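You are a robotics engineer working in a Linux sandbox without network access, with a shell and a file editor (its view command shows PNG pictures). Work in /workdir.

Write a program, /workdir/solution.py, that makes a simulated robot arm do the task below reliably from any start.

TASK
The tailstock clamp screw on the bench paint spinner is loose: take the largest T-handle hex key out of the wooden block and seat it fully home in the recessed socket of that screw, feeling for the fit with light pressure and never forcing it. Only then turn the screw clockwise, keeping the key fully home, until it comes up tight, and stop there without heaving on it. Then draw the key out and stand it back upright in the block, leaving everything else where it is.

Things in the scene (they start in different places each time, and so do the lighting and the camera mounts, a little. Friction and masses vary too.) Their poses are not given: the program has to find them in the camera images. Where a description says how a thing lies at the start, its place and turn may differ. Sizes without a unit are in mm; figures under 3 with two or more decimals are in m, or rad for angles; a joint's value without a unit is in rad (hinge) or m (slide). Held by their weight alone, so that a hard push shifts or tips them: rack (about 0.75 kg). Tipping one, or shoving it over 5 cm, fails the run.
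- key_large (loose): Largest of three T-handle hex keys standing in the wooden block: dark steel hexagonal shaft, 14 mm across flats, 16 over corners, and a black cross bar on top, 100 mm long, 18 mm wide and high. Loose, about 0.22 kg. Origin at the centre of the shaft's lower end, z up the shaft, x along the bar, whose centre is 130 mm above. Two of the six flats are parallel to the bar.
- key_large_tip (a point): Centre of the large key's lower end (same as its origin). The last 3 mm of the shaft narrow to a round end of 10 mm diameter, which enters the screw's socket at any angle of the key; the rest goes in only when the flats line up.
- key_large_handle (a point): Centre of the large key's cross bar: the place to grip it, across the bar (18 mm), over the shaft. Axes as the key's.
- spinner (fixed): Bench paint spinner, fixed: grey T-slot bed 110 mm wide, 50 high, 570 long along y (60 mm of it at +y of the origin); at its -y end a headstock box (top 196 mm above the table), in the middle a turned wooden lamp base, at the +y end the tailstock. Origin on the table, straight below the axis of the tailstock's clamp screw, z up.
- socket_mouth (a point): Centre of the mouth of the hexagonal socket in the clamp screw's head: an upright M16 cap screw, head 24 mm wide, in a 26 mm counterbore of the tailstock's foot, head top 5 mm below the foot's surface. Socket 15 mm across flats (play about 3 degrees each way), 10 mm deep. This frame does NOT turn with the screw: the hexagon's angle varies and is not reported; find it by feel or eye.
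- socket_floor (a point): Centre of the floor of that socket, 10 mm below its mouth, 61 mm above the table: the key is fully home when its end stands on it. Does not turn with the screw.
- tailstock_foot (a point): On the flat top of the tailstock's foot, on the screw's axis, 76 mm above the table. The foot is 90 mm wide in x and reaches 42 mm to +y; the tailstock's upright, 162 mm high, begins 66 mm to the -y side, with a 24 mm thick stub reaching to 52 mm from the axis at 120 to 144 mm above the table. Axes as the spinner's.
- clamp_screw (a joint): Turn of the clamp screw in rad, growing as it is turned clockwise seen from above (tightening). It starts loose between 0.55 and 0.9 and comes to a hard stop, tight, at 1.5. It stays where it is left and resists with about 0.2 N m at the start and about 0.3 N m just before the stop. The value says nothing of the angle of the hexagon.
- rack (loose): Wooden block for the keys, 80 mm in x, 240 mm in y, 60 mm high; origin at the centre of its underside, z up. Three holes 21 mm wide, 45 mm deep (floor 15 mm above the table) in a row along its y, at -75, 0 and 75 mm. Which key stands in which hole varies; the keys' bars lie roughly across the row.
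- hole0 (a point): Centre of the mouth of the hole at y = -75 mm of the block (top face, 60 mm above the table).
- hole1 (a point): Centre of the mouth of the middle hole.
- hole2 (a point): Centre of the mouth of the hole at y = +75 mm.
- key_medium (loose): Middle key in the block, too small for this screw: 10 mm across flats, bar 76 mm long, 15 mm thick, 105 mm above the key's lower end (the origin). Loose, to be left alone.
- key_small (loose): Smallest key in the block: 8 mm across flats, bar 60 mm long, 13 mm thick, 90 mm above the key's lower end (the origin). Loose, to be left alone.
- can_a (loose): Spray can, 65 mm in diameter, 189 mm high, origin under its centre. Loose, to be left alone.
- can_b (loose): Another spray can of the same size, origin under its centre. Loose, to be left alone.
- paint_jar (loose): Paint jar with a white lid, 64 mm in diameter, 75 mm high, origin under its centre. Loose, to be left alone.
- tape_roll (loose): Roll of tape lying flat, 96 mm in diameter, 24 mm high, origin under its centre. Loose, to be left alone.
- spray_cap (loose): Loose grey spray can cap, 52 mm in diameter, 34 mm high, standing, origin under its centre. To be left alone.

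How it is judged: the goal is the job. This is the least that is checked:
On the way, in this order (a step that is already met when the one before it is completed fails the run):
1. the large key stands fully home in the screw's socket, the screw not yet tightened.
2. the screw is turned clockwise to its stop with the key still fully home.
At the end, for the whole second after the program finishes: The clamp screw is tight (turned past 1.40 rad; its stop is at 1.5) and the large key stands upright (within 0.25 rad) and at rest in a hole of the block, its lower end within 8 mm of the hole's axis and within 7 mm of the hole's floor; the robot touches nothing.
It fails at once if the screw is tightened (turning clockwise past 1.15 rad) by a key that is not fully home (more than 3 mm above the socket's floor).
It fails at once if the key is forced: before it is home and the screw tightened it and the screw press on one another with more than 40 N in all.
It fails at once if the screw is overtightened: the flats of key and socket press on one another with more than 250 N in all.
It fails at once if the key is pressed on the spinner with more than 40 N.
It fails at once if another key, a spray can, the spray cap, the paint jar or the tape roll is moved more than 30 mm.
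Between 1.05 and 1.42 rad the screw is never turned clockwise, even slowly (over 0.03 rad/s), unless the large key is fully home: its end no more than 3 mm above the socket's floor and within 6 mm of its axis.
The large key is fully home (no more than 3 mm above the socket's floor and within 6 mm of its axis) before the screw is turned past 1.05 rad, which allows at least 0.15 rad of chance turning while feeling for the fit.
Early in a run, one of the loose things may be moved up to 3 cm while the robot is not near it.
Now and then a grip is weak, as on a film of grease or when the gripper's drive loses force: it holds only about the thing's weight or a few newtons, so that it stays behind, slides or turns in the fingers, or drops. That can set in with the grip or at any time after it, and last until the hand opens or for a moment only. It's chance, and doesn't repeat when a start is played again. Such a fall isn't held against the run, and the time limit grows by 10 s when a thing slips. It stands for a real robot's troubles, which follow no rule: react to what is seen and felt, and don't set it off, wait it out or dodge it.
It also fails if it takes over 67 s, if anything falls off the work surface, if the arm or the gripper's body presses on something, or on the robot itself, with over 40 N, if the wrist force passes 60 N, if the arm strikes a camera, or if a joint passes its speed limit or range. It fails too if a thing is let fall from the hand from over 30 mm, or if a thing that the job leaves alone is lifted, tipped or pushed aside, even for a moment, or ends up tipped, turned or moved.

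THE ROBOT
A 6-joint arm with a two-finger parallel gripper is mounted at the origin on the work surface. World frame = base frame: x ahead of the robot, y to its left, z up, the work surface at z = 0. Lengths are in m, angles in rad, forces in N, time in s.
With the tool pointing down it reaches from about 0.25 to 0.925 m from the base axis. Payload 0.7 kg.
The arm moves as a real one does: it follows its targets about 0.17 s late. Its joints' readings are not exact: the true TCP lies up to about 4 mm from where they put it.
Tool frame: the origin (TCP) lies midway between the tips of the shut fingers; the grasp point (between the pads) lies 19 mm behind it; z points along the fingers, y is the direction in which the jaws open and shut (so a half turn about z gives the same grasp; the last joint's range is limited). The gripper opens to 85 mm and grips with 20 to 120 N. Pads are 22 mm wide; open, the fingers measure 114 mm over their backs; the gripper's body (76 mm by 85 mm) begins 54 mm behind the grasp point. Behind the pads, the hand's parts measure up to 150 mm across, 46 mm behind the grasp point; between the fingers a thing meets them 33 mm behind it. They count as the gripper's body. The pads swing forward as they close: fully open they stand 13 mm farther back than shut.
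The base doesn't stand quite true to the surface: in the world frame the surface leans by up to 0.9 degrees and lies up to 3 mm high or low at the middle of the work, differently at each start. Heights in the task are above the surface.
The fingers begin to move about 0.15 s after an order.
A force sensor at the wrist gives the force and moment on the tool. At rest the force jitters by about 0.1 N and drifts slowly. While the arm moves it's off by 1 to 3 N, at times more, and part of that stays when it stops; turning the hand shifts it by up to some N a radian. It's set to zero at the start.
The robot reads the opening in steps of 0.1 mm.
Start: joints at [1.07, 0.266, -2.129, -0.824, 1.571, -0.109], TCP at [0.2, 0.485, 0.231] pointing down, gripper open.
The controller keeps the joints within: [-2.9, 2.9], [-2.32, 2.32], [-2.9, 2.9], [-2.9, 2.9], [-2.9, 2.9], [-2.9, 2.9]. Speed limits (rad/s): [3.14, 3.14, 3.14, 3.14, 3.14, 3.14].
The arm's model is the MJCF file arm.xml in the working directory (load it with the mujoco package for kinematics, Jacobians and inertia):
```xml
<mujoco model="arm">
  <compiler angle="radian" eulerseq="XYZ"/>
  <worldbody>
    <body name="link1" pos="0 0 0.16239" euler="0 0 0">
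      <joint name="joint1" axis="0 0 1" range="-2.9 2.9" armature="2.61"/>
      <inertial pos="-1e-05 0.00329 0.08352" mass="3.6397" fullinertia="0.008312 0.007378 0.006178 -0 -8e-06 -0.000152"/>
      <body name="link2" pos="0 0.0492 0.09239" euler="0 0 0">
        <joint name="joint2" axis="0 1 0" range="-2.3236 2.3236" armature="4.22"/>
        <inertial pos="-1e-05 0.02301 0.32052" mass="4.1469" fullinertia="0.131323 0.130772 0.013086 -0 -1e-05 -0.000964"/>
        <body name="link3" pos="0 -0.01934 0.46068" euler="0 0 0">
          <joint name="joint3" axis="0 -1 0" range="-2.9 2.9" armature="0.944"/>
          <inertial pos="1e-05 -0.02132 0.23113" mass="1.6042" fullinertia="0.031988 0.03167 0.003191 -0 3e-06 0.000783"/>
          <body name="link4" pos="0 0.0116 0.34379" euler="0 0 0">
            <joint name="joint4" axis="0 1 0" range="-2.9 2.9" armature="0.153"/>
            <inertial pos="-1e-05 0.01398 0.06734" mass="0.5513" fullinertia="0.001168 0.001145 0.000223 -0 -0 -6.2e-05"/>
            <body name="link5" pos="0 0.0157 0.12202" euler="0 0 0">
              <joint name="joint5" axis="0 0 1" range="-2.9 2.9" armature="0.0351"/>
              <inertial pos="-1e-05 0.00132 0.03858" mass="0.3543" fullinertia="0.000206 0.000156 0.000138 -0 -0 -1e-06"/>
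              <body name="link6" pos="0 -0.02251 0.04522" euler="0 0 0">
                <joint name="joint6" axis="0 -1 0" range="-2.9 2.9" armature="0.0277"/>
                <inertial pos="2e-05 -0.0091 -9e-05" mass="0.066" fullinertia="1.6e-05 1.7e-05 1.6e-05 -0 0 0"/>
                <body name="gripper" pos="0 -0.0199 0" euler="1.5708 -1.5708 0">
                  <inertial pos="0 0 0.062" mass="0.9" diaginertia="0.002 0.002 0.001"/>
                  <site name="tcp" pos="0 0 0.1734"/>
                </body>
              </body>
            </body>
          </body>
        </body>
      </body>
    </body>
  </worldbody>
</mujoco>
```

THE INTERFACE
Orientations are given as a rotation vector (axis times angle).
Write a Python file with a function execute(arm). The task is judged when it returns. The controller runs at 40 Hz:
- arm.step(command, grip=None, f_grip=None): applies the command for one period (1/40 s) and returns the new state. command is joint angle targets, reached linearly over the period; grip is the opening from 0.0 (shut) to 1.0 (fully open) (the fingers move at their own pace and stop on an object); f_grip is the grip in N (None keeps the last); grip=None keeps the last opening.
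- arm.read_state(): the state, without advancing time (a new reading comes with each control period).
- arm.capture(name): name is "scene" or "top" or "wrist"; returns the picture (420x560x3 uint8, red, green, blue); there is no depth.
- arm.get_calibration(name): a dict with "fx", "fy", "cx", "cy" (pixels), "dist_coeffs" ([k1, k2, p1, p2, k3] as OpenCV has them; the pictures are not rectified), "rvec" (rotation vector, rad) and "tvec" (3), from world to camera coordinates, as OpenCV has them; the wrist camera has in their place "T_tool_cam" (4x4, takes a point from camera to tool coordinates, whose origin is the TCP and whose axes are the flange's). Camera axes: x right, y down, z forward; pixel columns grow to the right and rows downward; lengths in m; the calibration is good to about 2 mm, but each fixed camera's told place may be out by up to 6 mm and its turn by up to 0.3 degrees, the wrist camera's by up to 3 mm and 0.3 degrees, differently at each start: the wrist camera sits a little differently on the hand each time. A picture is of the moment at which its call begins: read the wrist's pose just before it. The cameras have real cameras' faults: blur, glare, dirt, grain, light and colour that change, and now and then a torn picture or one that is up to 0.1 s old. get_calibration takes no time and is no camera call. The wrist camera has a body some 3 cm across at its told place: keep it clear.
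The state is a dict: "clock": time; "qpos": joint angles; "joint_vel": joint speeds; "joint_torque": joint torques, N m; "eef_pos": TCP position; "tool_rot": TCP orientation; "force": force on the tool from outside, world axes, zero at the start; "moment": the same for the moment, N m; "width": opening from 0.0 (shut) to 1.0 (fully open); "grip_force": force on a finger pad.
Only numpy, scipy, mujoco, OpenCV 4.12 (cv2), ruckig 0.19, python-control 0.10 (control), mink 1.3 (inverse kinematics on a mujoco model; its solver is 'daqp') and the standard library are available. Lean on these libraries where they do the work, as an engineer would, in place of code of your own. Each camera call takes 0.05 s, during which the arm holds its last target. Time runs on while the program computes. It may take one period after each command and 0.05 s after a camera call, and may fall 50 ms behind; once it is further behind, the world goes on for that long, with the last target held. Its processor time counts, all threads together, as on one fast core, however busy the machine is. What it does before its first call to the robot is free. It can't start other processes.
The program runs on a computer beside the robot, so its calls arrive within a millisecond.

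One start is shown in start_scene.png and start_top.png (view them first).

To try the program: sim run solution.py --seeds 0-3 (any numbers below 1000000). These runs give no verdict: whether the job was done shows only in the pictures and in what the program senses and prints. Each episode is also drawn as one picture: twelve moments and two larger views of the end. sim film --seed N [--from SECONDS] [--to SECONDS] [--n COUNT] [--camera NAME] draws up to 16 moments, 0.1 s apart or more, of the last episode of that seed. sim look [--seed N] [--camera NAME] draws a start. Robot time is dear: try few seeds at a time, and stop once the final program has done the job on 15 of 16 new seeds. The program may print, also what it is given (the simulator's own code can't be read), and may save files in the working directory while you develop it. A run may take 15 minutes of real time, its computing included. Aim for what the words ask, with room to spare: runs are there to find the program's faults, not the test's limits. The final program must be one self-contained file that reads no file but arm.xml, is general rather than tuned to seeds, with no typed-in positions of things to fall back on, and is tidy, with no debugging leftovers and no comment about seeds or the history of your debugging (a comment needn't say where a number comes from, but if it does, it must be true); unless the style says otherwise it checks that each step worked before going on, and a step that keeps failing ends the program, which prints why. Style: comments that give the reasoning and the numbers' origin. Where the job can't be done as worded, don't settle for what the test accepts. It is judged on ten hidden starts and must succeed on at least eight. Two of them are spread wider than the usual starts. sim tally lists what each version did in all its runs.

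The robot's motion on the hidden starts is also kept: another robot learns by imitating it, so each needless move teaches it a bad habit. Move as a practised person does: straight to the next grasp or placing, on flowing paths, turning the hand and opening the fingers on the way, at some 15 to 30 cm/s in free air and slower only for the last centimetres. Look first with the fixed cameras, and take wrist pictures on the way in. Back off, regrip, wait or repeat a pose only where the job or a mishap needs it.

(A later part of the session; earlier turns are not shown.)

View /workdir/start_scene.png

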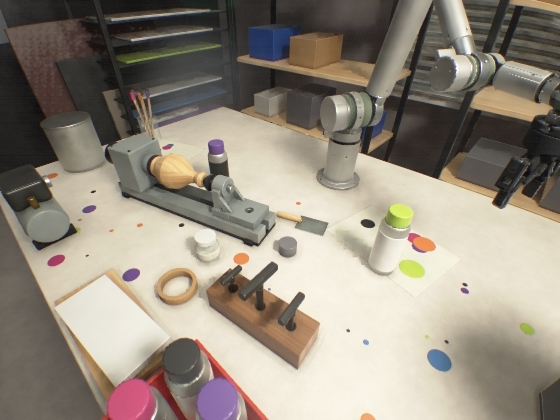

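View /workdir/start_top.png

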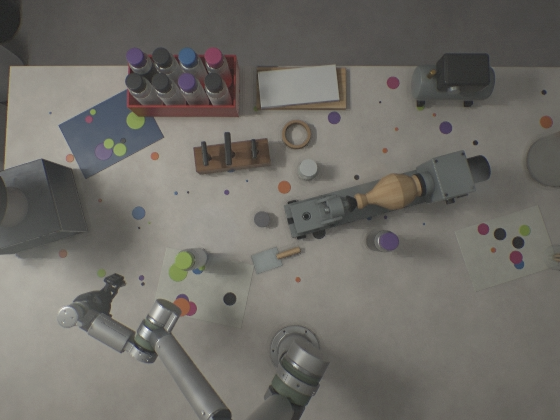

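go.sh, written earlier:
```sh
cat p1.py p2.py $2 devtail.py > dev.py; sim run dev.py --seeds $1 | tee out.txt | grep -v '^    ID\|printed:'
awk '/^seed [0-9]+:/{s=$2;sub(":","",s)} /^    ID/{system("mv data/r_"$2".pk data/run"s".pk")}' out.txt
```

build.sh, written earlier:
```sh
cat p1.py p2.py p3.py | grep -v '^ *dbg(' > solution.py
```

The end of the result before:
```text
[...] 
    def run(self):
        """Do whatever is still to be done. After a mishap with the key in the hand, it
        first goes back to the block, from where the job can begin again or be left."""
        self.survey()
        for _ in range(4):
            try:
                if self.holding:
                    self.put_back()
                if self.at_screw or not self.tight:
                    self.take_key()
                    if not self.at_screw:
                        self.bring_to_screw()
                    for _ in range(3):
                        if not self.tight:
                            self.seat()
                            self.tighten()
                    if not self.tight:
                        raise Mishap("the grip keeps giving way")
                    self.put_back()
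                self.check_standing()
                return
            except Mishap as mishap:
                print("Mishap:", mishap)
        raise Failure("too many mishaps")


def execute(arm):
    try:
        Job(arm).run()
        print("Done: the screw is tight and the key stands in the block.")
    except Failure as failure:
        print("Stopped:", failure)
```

```bash
cd /workdir && cat build.sh go.sh && cat p1.py
```

```bash
cd /workdir && cat p2.py
```

```bash
cd /workdir && head -c 29000 p3.py
```

```bash
cd /workdir && tail -c +29001 p3.py; cat inj_weak.py; cat ed.py
```

```text
cat p1.py p2.py p3.py | grep -v '^ *dbg(' > solution.py
cat p1.py p2.py p3.py $2 devtail.py > dev.py; sim run dev.py --seeds $1 | tee out.txt | grep -v '^    ID\|printed:'
awk '/^seed [0-9]+:/{s=$2;sub(":","",s)} /^    ID/{system("mv data/r_"$2".pk data/run"s".pk")}' out.txt
"""Tighten the paint spinner's clamp screw with the largest T-handle hex key.

The top camera finds the block and the screw to about a centimetre. The wrist
camera refines each of them on the way in and measures how the key sits in the
hand. Key tip and socket are seen by that same camera, so the errors of its
mount and of the joint readings largely cancel. The rest is done by feel.

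Units are m, rad, N and s. A pose is [x, y, z, yaw, pitch, roll]. The hand frame
is the tool frame turned half a turn about x, so a hand pointing down has no
pitch or roll; the wrist camera is on its +x side. The key frame is the task's.
"""
from functools import cached_property

import cv2
import mink
import mujoco
import numpy as np
import ruckig
from scipy.ndimage import median_filter
from scipy.optimize import least_squares
from scipy.spatial.transform import Rotation

cv2.setNumThreads(1)  # every thread's processor time is charged

# Sizes from the task description.
BAR_HEIGHT = 0.130                          # bar centre above the key's tip
BAR_HALF = np.array([0.050, 0.009, 0.009])
GRASP_DEPTH = 0.019                         # grasp point behind the TCP
FULL_OPENING = 0.085
RACK_TOP, HOLE_DEPTH, HOLE_RADIUS = 0.060, 0.045, 0.0105
HOLE_ROW = (-0.075, 0.0, 0.075)
FOOT_TOP, BORE_RADIUS = 0.076, 0.013
MOUTH_DEPTH, FLOOR_DEPTH = 0.005, 0.015     # of the socket, below the foot's top
CAN_HEIGHT = 0.189
PERIOD = 0.025
MOMENT = 0.01                               # a short time, for differences
FLANGE = 0.1734                             # flange to TCP, from arm.xml
WRIST = 0.2158                              # joint 5's axis to TCP, likewise

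GRIP = 70.0                 # on pads 22 mm wide this holds 1.5 N m about the shaft
PASSING_OPENING = 0.046     # 14 mm on each side of the bar, and well clear of the next key
CARRY_HEIGHT = 0.15         # of the tip: the tallest key left in the block reaches 128 mm
PRESS = 5.0                 # light pressure; forcing begins at 40 N
# Depths of the tip below the foot's top: 5 mm on the screw's head, up to 8 mm with only
# the taper in, 15 mm home. The cameras give depth to about 2 mm, so the line is drawn between.
HOME_DEPTH = 0.0115
BITE = 0.07                 # N m; rubbing on the head gave under 0.03, the screw moves at 0.2
# The screw runs at up to 0.3 N m. The 250 N allowed on the flats, at a lever of about
# 3.5 mm, make 0.9 N m. TIGHT lies nearer the first, leaving room for the arm's lag.
TIGHT = 0.45

UP = np.array([0.0, 0.0, 1.0])
TOOL_TO_HAND = np.diag([1.0, -1.0, -1.0, 1.0])
IDEAL_HOLD = np.array([0, 0, GRASP_DEPTH - BAR_HEIGHT, 0, 0, 0])  # key in the hand


# ---------------------------------------------------------------- geometry

def matrix(pose):
    T = np.eye(4)
    T[:3, :3] = Rotation.from_euler("ZYX", pose[3:]).as_matrix()
    T[:3, 3] = pose[:3]
    return T


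def pose_of(T):
    return np.r_[T[:3, 3], Rotation.from_matrix(T[:3, :3]).as_euler("ZYX")]


def upright(point, yaw=0.0):
    return np.r_[point, yaw, 0.0, 0.0]


def apply(T, points):
    return np.asarray(points) @ T[:3, :3].T + T[:3, 3]


def wrap(angle, period):
    return (angle + period / 2) % period - period / 2


def grid(x, y, z):
    return np.stack(np.meshgrid(x, y, z), -1).reshape(-1, 3).astype(float)


def ring(radius, z, count):
    a = np.arange(count) * 2 * np.pi / count
    return np.c_[radius * np.cos(a), radius * np.sin(a), np.full(count, z)]


def rounded_box(half, radius):
    spokes = grid(*[[-1, 0, 1]] * 3)
    spokes = spokes[spokes.any(1)]
    spokes *= radius / np.linalg.norm(spokes, axis=1, keepdims=True)
    return np.vstack([corner * (half - radius) + spokes[(spokes * corner >= 0).all(1)]
                      for corner in grid(*[[-1, 1]] * 3)])


# Convex solids as vertex lists. The bar's 3 mm edge radius is read off wrist pictures.
BAR = rounded_box(BAR_HALF, 0.004) + BAR_HEIGHT * UP
SHAFT = np.vstack([ring(0.005, 0, 12), ring(0.008, 0.003, 6), ring(0.008, 0.121, 6)])
# What the fingers hide from the wrist camera, in the hand frame, read off its pictures.
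SHUT_FINGERS = grid([-0.06, 0.014], [-0.05, 0.05], [0, 0.06])
OPEN_FINGERS = [grid([-0.04, 0.014], [side * 0.021, side * 0.05], [0, 0.06]) for side in (-1, 1)]
OPEN_FINGERS.append(grid([-0.06, 0.012], [-0.07, 0.07], [0.055, 0.07]))


# ------------------------------------------------------------------ vision

def sample(image, uv):
    """Bilinear look-up at pixel positions of shape (rows, columns, 2)."""
    return cv2.remap(image, uv.astype(np.float32), None, cv2.INTER_LINEAR,
                     borderMode=cv2.BORDER_REPLICATE)


class View:
    """A picture and the camera that took it; T takes camera to scene coordinates."""

    def __init__(self, image, calibration, T):
        self.image, self.cal, self.T = np.asarray(image, np.float32), calibration, T
        self.eye = T[:3, 3]

    def project(self, points):
        c = (points - self.eye) @ self.T[:3, :3]
        depth = np.maximum(c[..., 2], 0.01)
        x, y = c[..., 0] / depth, c[..., 1] / depth
        if np.any(self.cal["dist_coeffs"]):
            # OpenCV's lens model; cv2.projectPoints also works out Jacobians,
            # which the large pose searches have no time for.
            k1, k2, p1, p2, k3 = self.cal["dist_coeffs"]
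            r2 = x * x + y * y
            radial = 1 + r2 * (k1 + r2 * (k2 + r2 * k3))
            x, y = (x * radial + 2 * p1 * x * y + p2 * (r2 + 2 * x * x),
                    y * radial + 2 * p2 * x * y + p1 * (r2 + 2 * y * y))
        return np.stack([self.cal["fx"] * x + self.cal["cx"],
                         self.cal["fy"] * y + self.cal["cy"]], -1)

    def plan(self, channel, centre, half, cell):
        """Resample a channel on a level plane; returns the map and its cells' places."""
        nx, ny = np.round(np.broadcast_to(half, 2) / cell).astype(int)
        x, y = np.mgrid[-nx:nx + 1, -ny:ny + 1] * cell
        places = np.stack([x, y, 0 * x], -1) + centre
        return sample(channel, self.project(places)), places

    def probe(self, channel, placings, points):
        """A channel's values at a thing's points, one row per placing (x, y, yaw)."""
        c, s = np.cos(placings[:, 2:]), np.sin(placings[:, 2:])
        x = placings[:, :1] + c * points[:, 0] - s * points[:, 1]
        y = placings[:, 1:2] + s * points[:, 0] + c * points[:, 1]
        return sample(channel, self.project(np.stack([x, y, 0 * x + points[:, 2]], -1)))

    @cached_property
    def logs(self):
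        """Log of the smoothed picture: its differences do not depend on the exposure."""
        return cv2.split(cv2.log(cv2.GaussianBlur(self.image + 8, (0, 0), 0.8)))

    @property
    def light(self):
        """The red channel, in which the dark keys stand out best from the wood."""
        return self.logs[0]

    @cached_property
    def tints(self):
        """Red over green and green over blue, less their medians over the wide
        surroundings, which takes out the colour of the light."""
        red, green, blue = self.logs
        return [tint - cv2.resize(median_filter(tint[10::20, 10::20], 13), tint.shape[::-1])
                for tint in (red - green, green - blue)]

    @cached_property
    def wood(self):
        """0 to 1 for being brown or orange. A fifth redder than grey counts in full, as
        glare leaves little more; red without yellow (the crate) does not count."""
        red, yellow = self.tints
        return np.clip((red + yellow / 2) / 0.2, 0, 1) * np.clip(2 - (red - 2 * yellow) / 0.18, 0, 1)


def peaks(score, places, count):
    cells = np.argwhere(score >= cv2.dilate(score, np.ones((7, 7))))
    cells = cells[np.argsort(-score[tuple(cells.T)])[:count]]
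    return places[tuple(cells.T)][:, :2]


def best_placing(score, spots, yaws, step):
    """Try every spot at every yaw, then refine the winner on shrinking grids."""
    placings = np.c_[np.repeat(spots, len(yaws), 0), np.tile(yaws, len(spots))]
    for scale in (1.0, 0.4, 0.15):
        placings = placings[score(placings).argmax()] + grid(*[np.arange(-2, 3)] * 3) * step * scale
    scores = score(placings)
    return placings[scores.argmax()], scores.max()


def find_spinner(view, other):
    """The screw is the dark spot on an even grey foot, in line with the lamp base.
    The lamp base's place along the bed was measured in top pictures; the other view
    must show wood there too."""
    light, wood = view.light, view.wood
    foot = ring(0.028, FOOT_TOP, 10)
    lamp = np.r_[grid([-0.03, 0, 0.03], [-0.25, -0.28, -0.31], [0.14]),
                 grid([0], [-0.165, -0.21, -0.34], [0.14])]
    metal = np.r_[foot[::3], grid([0], [-0.07, -0.1], [0.15]), grid([-0.03, 0.03], [-0.45], [0.196])]
    # Where the bed runs on it is no lighter than the foot. That tells the lamp base from the block.
    body = np.r_[grid([-0.04, 0.04], [-0.08, -0.11, -0.14, -0.17], [0.05]), grid([0], [-0.42, -0.47], [0.196])]
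    table = grid([-0.08, 0.08], [0.04, -0.03, -0.1], [0])

    def score(placings):
        def mean(channel, points):
            return view.probe(channel, placings, points).mean(1)
        grey = view.probe(light, placings, foot)
        level = grey.mean(1)
        return (mean(wood, lamp) - mean(wood, metal) - 2 * grey.std(1)
                + 0.5 * (other.probe(other.wood, placings, lamp).mean(1) - 1)
                - np.clip(mean(light, body) - level - 0.1, 0, 0.5)
                + 2 * np.minimum(level - mean(light, ring(0.006, 0.07, 5)), 0.4)
                + np.minimum(mean(light, table) - level, 0.4))

    level, places = view.plan(light, [0.52, 0, FOOT_TOP], (0.33, 0.55), 0.003)  # the arm's reach
    dark = cv2.GaussianBlur(level, (0, 0), 6) - cv2.GaussianBlur(level, (0, 0), 2.5)
    return best_placing(score, peaks(dark, places, 90), np.radians(np.arange(-180, 180, 6)),
                        (0.002, 0.002, 0.03))


def match_rack(views, spots, yaws):
    """The block is an 80 x 240 mm patch of wood with no wood just outside it."""
    inside = grid([-0.032, 0, 0.032], np.linspace(-0.114, 0.114, 16), [RACK_TOP])
    outside = np.r_[grid([-0.05, 0.05], np.linspace(-0.11, 0.11, 8), [0.05]),
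                    grid([-0.025, 0.025], [-0.16, -0.15, -0.14, -0.13, 0.13, 0.14, 0.15, 0.16], [0.055])]

    def score(placings):  # the first view leads; a second, slanting one only backs it up
        return np.average([view.probe(view.wood, placings, inside).mean(1)
                           - view.probe(view.wood, placings, outside).mean(1) for view in views],
                          axis=0, weights=[2, 1][:len(views)])

    return best_placing(score, spots, yaws, (0.012, 0.02, 0.08))


def find_rack(views, spinner):
    plans = [view.plan(view.wood, [0.5, 0, RACK_TOP], (0.3, 0.65), 0.006) for view in views]
    level, places = sum(plan[0] for plan in plans), plans[0][1]
    local = apply(np.linalg.inv(matrix(upright([*spinner[:2], 0], spinner[2]))), places)
    level[(abs(local[..., 0]) < 0.2) & (local[..., 1] < 0.06)] = 0  # the lamp base is wood too
    # The keys break up the patch, so a peak may lie anywhere along the block.
    around = grid([-0.02, 0, 0.02], np.arange(-4, 5) * 0.02, [0])[:, :2]
    spots = np.vstack([peak + around for peak in peaks(cv2.GaussianBlur(level, (0, 0), 8), places, 4)])
    return match_rack(views, spots, np.radians(np.arange(-90, 90, 10)))


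def holes_of(rack):
    return apply(matrix(upright([*rack[:2], RACK_TOP], rack[2])), grid([0], HOLE_ROW, [0]))


def find_bar(view, centres, yaw, height, covers=()):
    """The large bar is darker or greyer than its surroundings over a length and a width
    that the others do not fill. A leaning key's bar is up to 16 mm off its hole."""
    light = view.light + 0.4 * view.wood
    for cover in covers:  # a finger is a dark bar too
        cv2.fillConvexPoly(light, cv2.convexHull(view.project(cover).astype(np.int32)), np.nan)
    along = np.array([-47, -43, -39, -20, 20, 39, 43, 47]) / 1000  # the next bar ends at 38 mm
    rows = np.vstack([grid(along, [y], [height]) for y in (-0.016, 0.016, -0.005, 0.005)])

    def score(placings):
        v = view.probe(light, placings, rows).reshape(len(placings), 4, -1)
        contrast = np.minimum(v[:, 0], v[:, 1]) - np.maximum(v[:, 2], v[:, 3])
        contrast = np.nan_to_num(contrast)
        return np.clip(contrast / 0.08, -0.5, 1).mean(1) + 0.2 * contrast.mean(1)

    steps = np.linspace(-0.016, 0.016, 9)
    spots = np.vstack([centre[:2] + grid(steps[::2], steps, [0])[:, :2] for centre in centres])
    return best_placing(score, spots, yaw + np.radians(np.arange(-56, 57, 8)), (0.004, 0.002, 0.05))


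def outline(view, T, solids, covers):
    """Points every 1.5 pixels on the solids' joint silhouette, in the solids' frame,
    with their outward normals in the picture. Stretches behind a cover are left out."""
    shapes = [apply(T, s) for s in solids] + list(covers)
    pixels = [view.project(s).astype(np.float32) for s in shapes]
    hulls = [cv2.convexHull(p, returnPoints=False).ravel() for p in pixels]
    sides = []
    for uv, hull in zip(pixels, hulls):
        run = np.roll(uv[hull], -1, 0) - uv[hull]
        length = np.linalg.norm(run, axis=1) + 1e-9
        sides.append((uv[hull], np.c_[run[:, 1], -run[:, 0]] / length[:, None], length))
    points, normals = [], []
    for i, solid in enumerate(solids):
        _, normal, length = sides[i]
        ends = np.r_[0, np.cumsum(length)]
        side, part = np.divmod(np.interp(np.arange(0, ends[-1] - 0.1, 1.5), ends, np.arange(len(ends))), 1)
        side, corners = side.astype(int), solid[hulls[i]]
        found = corners[side] + part[:, None] * (np.roll(corners, -1, 0) - corners)[side]
        uv = view.project(apply(T, found))
        free = ((uv > 3) & (uv < np.array(view.image.shape[1::-1]) - 4)).all(1)
        for j, (start, outward, _) in enumerate(sides):
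            if j != i:
                free &= (uv @ outward.T - (start * outward).sum(1)).max(1) > 1.0
        points.append(found[free])
        normals.append(normal[side][free])
    return np.vstack(points), np.vstack(normals)


def edge_offsets(view, uv, normals, reach):
    """How far along each normal the picture steps from dark to light, and how steeply."""
    steps = np.arange(-reach - 1.5, reach + 1.6, 0.5)
    line = uv[:, None] + steps[:, None] * normals[:, None]
    across = (normals[:, ::-1] * [1, -1])[:, None]
    profile = sum(sample(view.image, line + k * across) for k in (-0.7, 0, 0.7)) @ [0.2, 0.1, 0.033]
    slope = profile[:, 4:] + profile[:, 3:-1] - profile[:, 1:-3] - profile[:, :-4]
    steps = steps[2:-2]
    best = 1 + (slope * np.exp(-0.5 * (steps / reach) ** 2))[:, 1:-1].argmax(1)
    before, peak, after = (slope[np.arange(len(uv)), best + k] for k in (-1, 0, 1))
    vertex = np.clip(0.5 * (after - before) / np.maximum(2 * peak - before - after, 1e-6), -1, 1)
    return steps[best] + 0.5 * vertex, np.maximum(peak, 0)


def fit_outline(view, solids, guess, spread, reaches=(6, 3, 2), covers=()):
    """Fit the pose of dark solids to the picture's edges. spread is how far each
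    pose entry may be off (0: fixed). Returns the pose and the share of the outline
    that lies within a pixel of a clear edge."""
    pose, spread = np.array(guess, float), np.array(spread, float)
    free = np.flatnonzero(spread)
    for reach in reaches:
        points, normals = outline(view, matrix(pose), solids, covers)
        if len(points) < 10:
            return pose, 0.0
        uv = view.project(apply(matrix(pose), points))
        offset, strength = edge_offsets(view, uv, normals, reach)
        weight = np.minimum(strength / max(0.5 * np.median(strength), 8), 1)
        nudged = [view.project(apply(matrix(pose + 0.01 * d), points)) for d in np.diag(spread)[free]]
        J = np.stack([((n - uv) * normals).sum(1) / 0.01 for n in nudged], 1)
        # One more unknown: blur and glare move all edges in or out by a part of a pixel.
        J = np.c_[J, np.full(len(J), 0.5)]
        prior, move = np.r_[(guess - pose)[free] / spread[free], 0], np.zeros(len(free) + 1)
        for scale in reach * np.array([1, 0.5, 0.25, 0.25]):  # Cauchy reweighting
            w = weight / (1 + ((offset - J @ move) / scale) ** 2)
            move = np.linalg.solve(J.T * w @ J + np.eye(len(move)), J.T * w @ offset + prior)
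        pose[free] += move[:-1] * spread[free]
    return pose, np.mean((abs(offset - J @ move) < 1) & (weight > 0.5))


def find_opening(view, guess, radius, doubt, covers):
    """Centre of a round hole, within doubt of the guess and at its height, with the
    fit's quality. The screw's head may glint or be dark, but the gap round it is always
    darker than the foot, so the search is for a rim that brightens outwards all round."""
    level, places = view.plan(view.light, guess, doubt + 0.02, 0.001)
    hidden = np.zeros(view.light.shape, np.uint8)
    for cover in covers:
        cv2.fillConvexPoly(hidden, cv2.convexHull(view.project(cover).astype(np.int32)), 1)
    shown = sample(cv2.dilate(hidden, None), view.project(places)) == 0
    slopes = np.gradient(level) * shown
    level[~shown] = np.median(level)
    size = np.hypot(*slopes) + 0.02  # strong and faint edges count nearly alike
    offsets = np.mgrid[-20:21, -20:21] * 0.001
    distance = np.hypot(*offsets) + 1e-9
    rim = np.exp(-0.5 * ((distance - radius) / 0.0007) ** 2)
    score = sum(cv2.matchTemplate(slope / size, np.float32(rim * offset / distance / rim.sum()), cv2.TM_CCORR)
                for slope, offset in zip(slopes, offsets))
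    score += cv2.matchTemplate(level, np.float32(distance > radius), cv2.TM_CCOEFF_NORMED)
    guess = np.r_[peaks(score, places[20:-20, 20:-20], 1)[0], guess[2]]
    # The dark socket, seen aslant, pulls that search aside; if need be, try starts round it.
    fits = []
    for start in guess + np.r_[np.zeros((1, 3)), ring(0.0017, 0, 6)]:
        fits.append(fit_outline(view, [ring(radius, 0, 36)], upright(start),
                                [0.01, 0.01, 0, 0, 0, 0], (1.5, 1), covers))
        if not 0 < fits[-1][1] < 0.9:
            break
    pose, quality = max(fits, key=lambda fit: fit[1])
    return pose[:3], quality


def hexagon_phase(view, mouth):
    """Sixth harmonic of the darkness round the socket's rim. Its argument is six
    times the direction of a corner, where the dark socket reaches farthest out."""
    angles = np.arange(72) * 2 * np.pi / 72
    rings = np.stack([ring(r, 0, 72) for r in (0.007, 0.008, 0.009)]) + mouth
    dark = -np.log(sample(view.image, view.project(rings)).mean(2) + 8)
    return (dark * np.exp(6j * angles)).mean()
```

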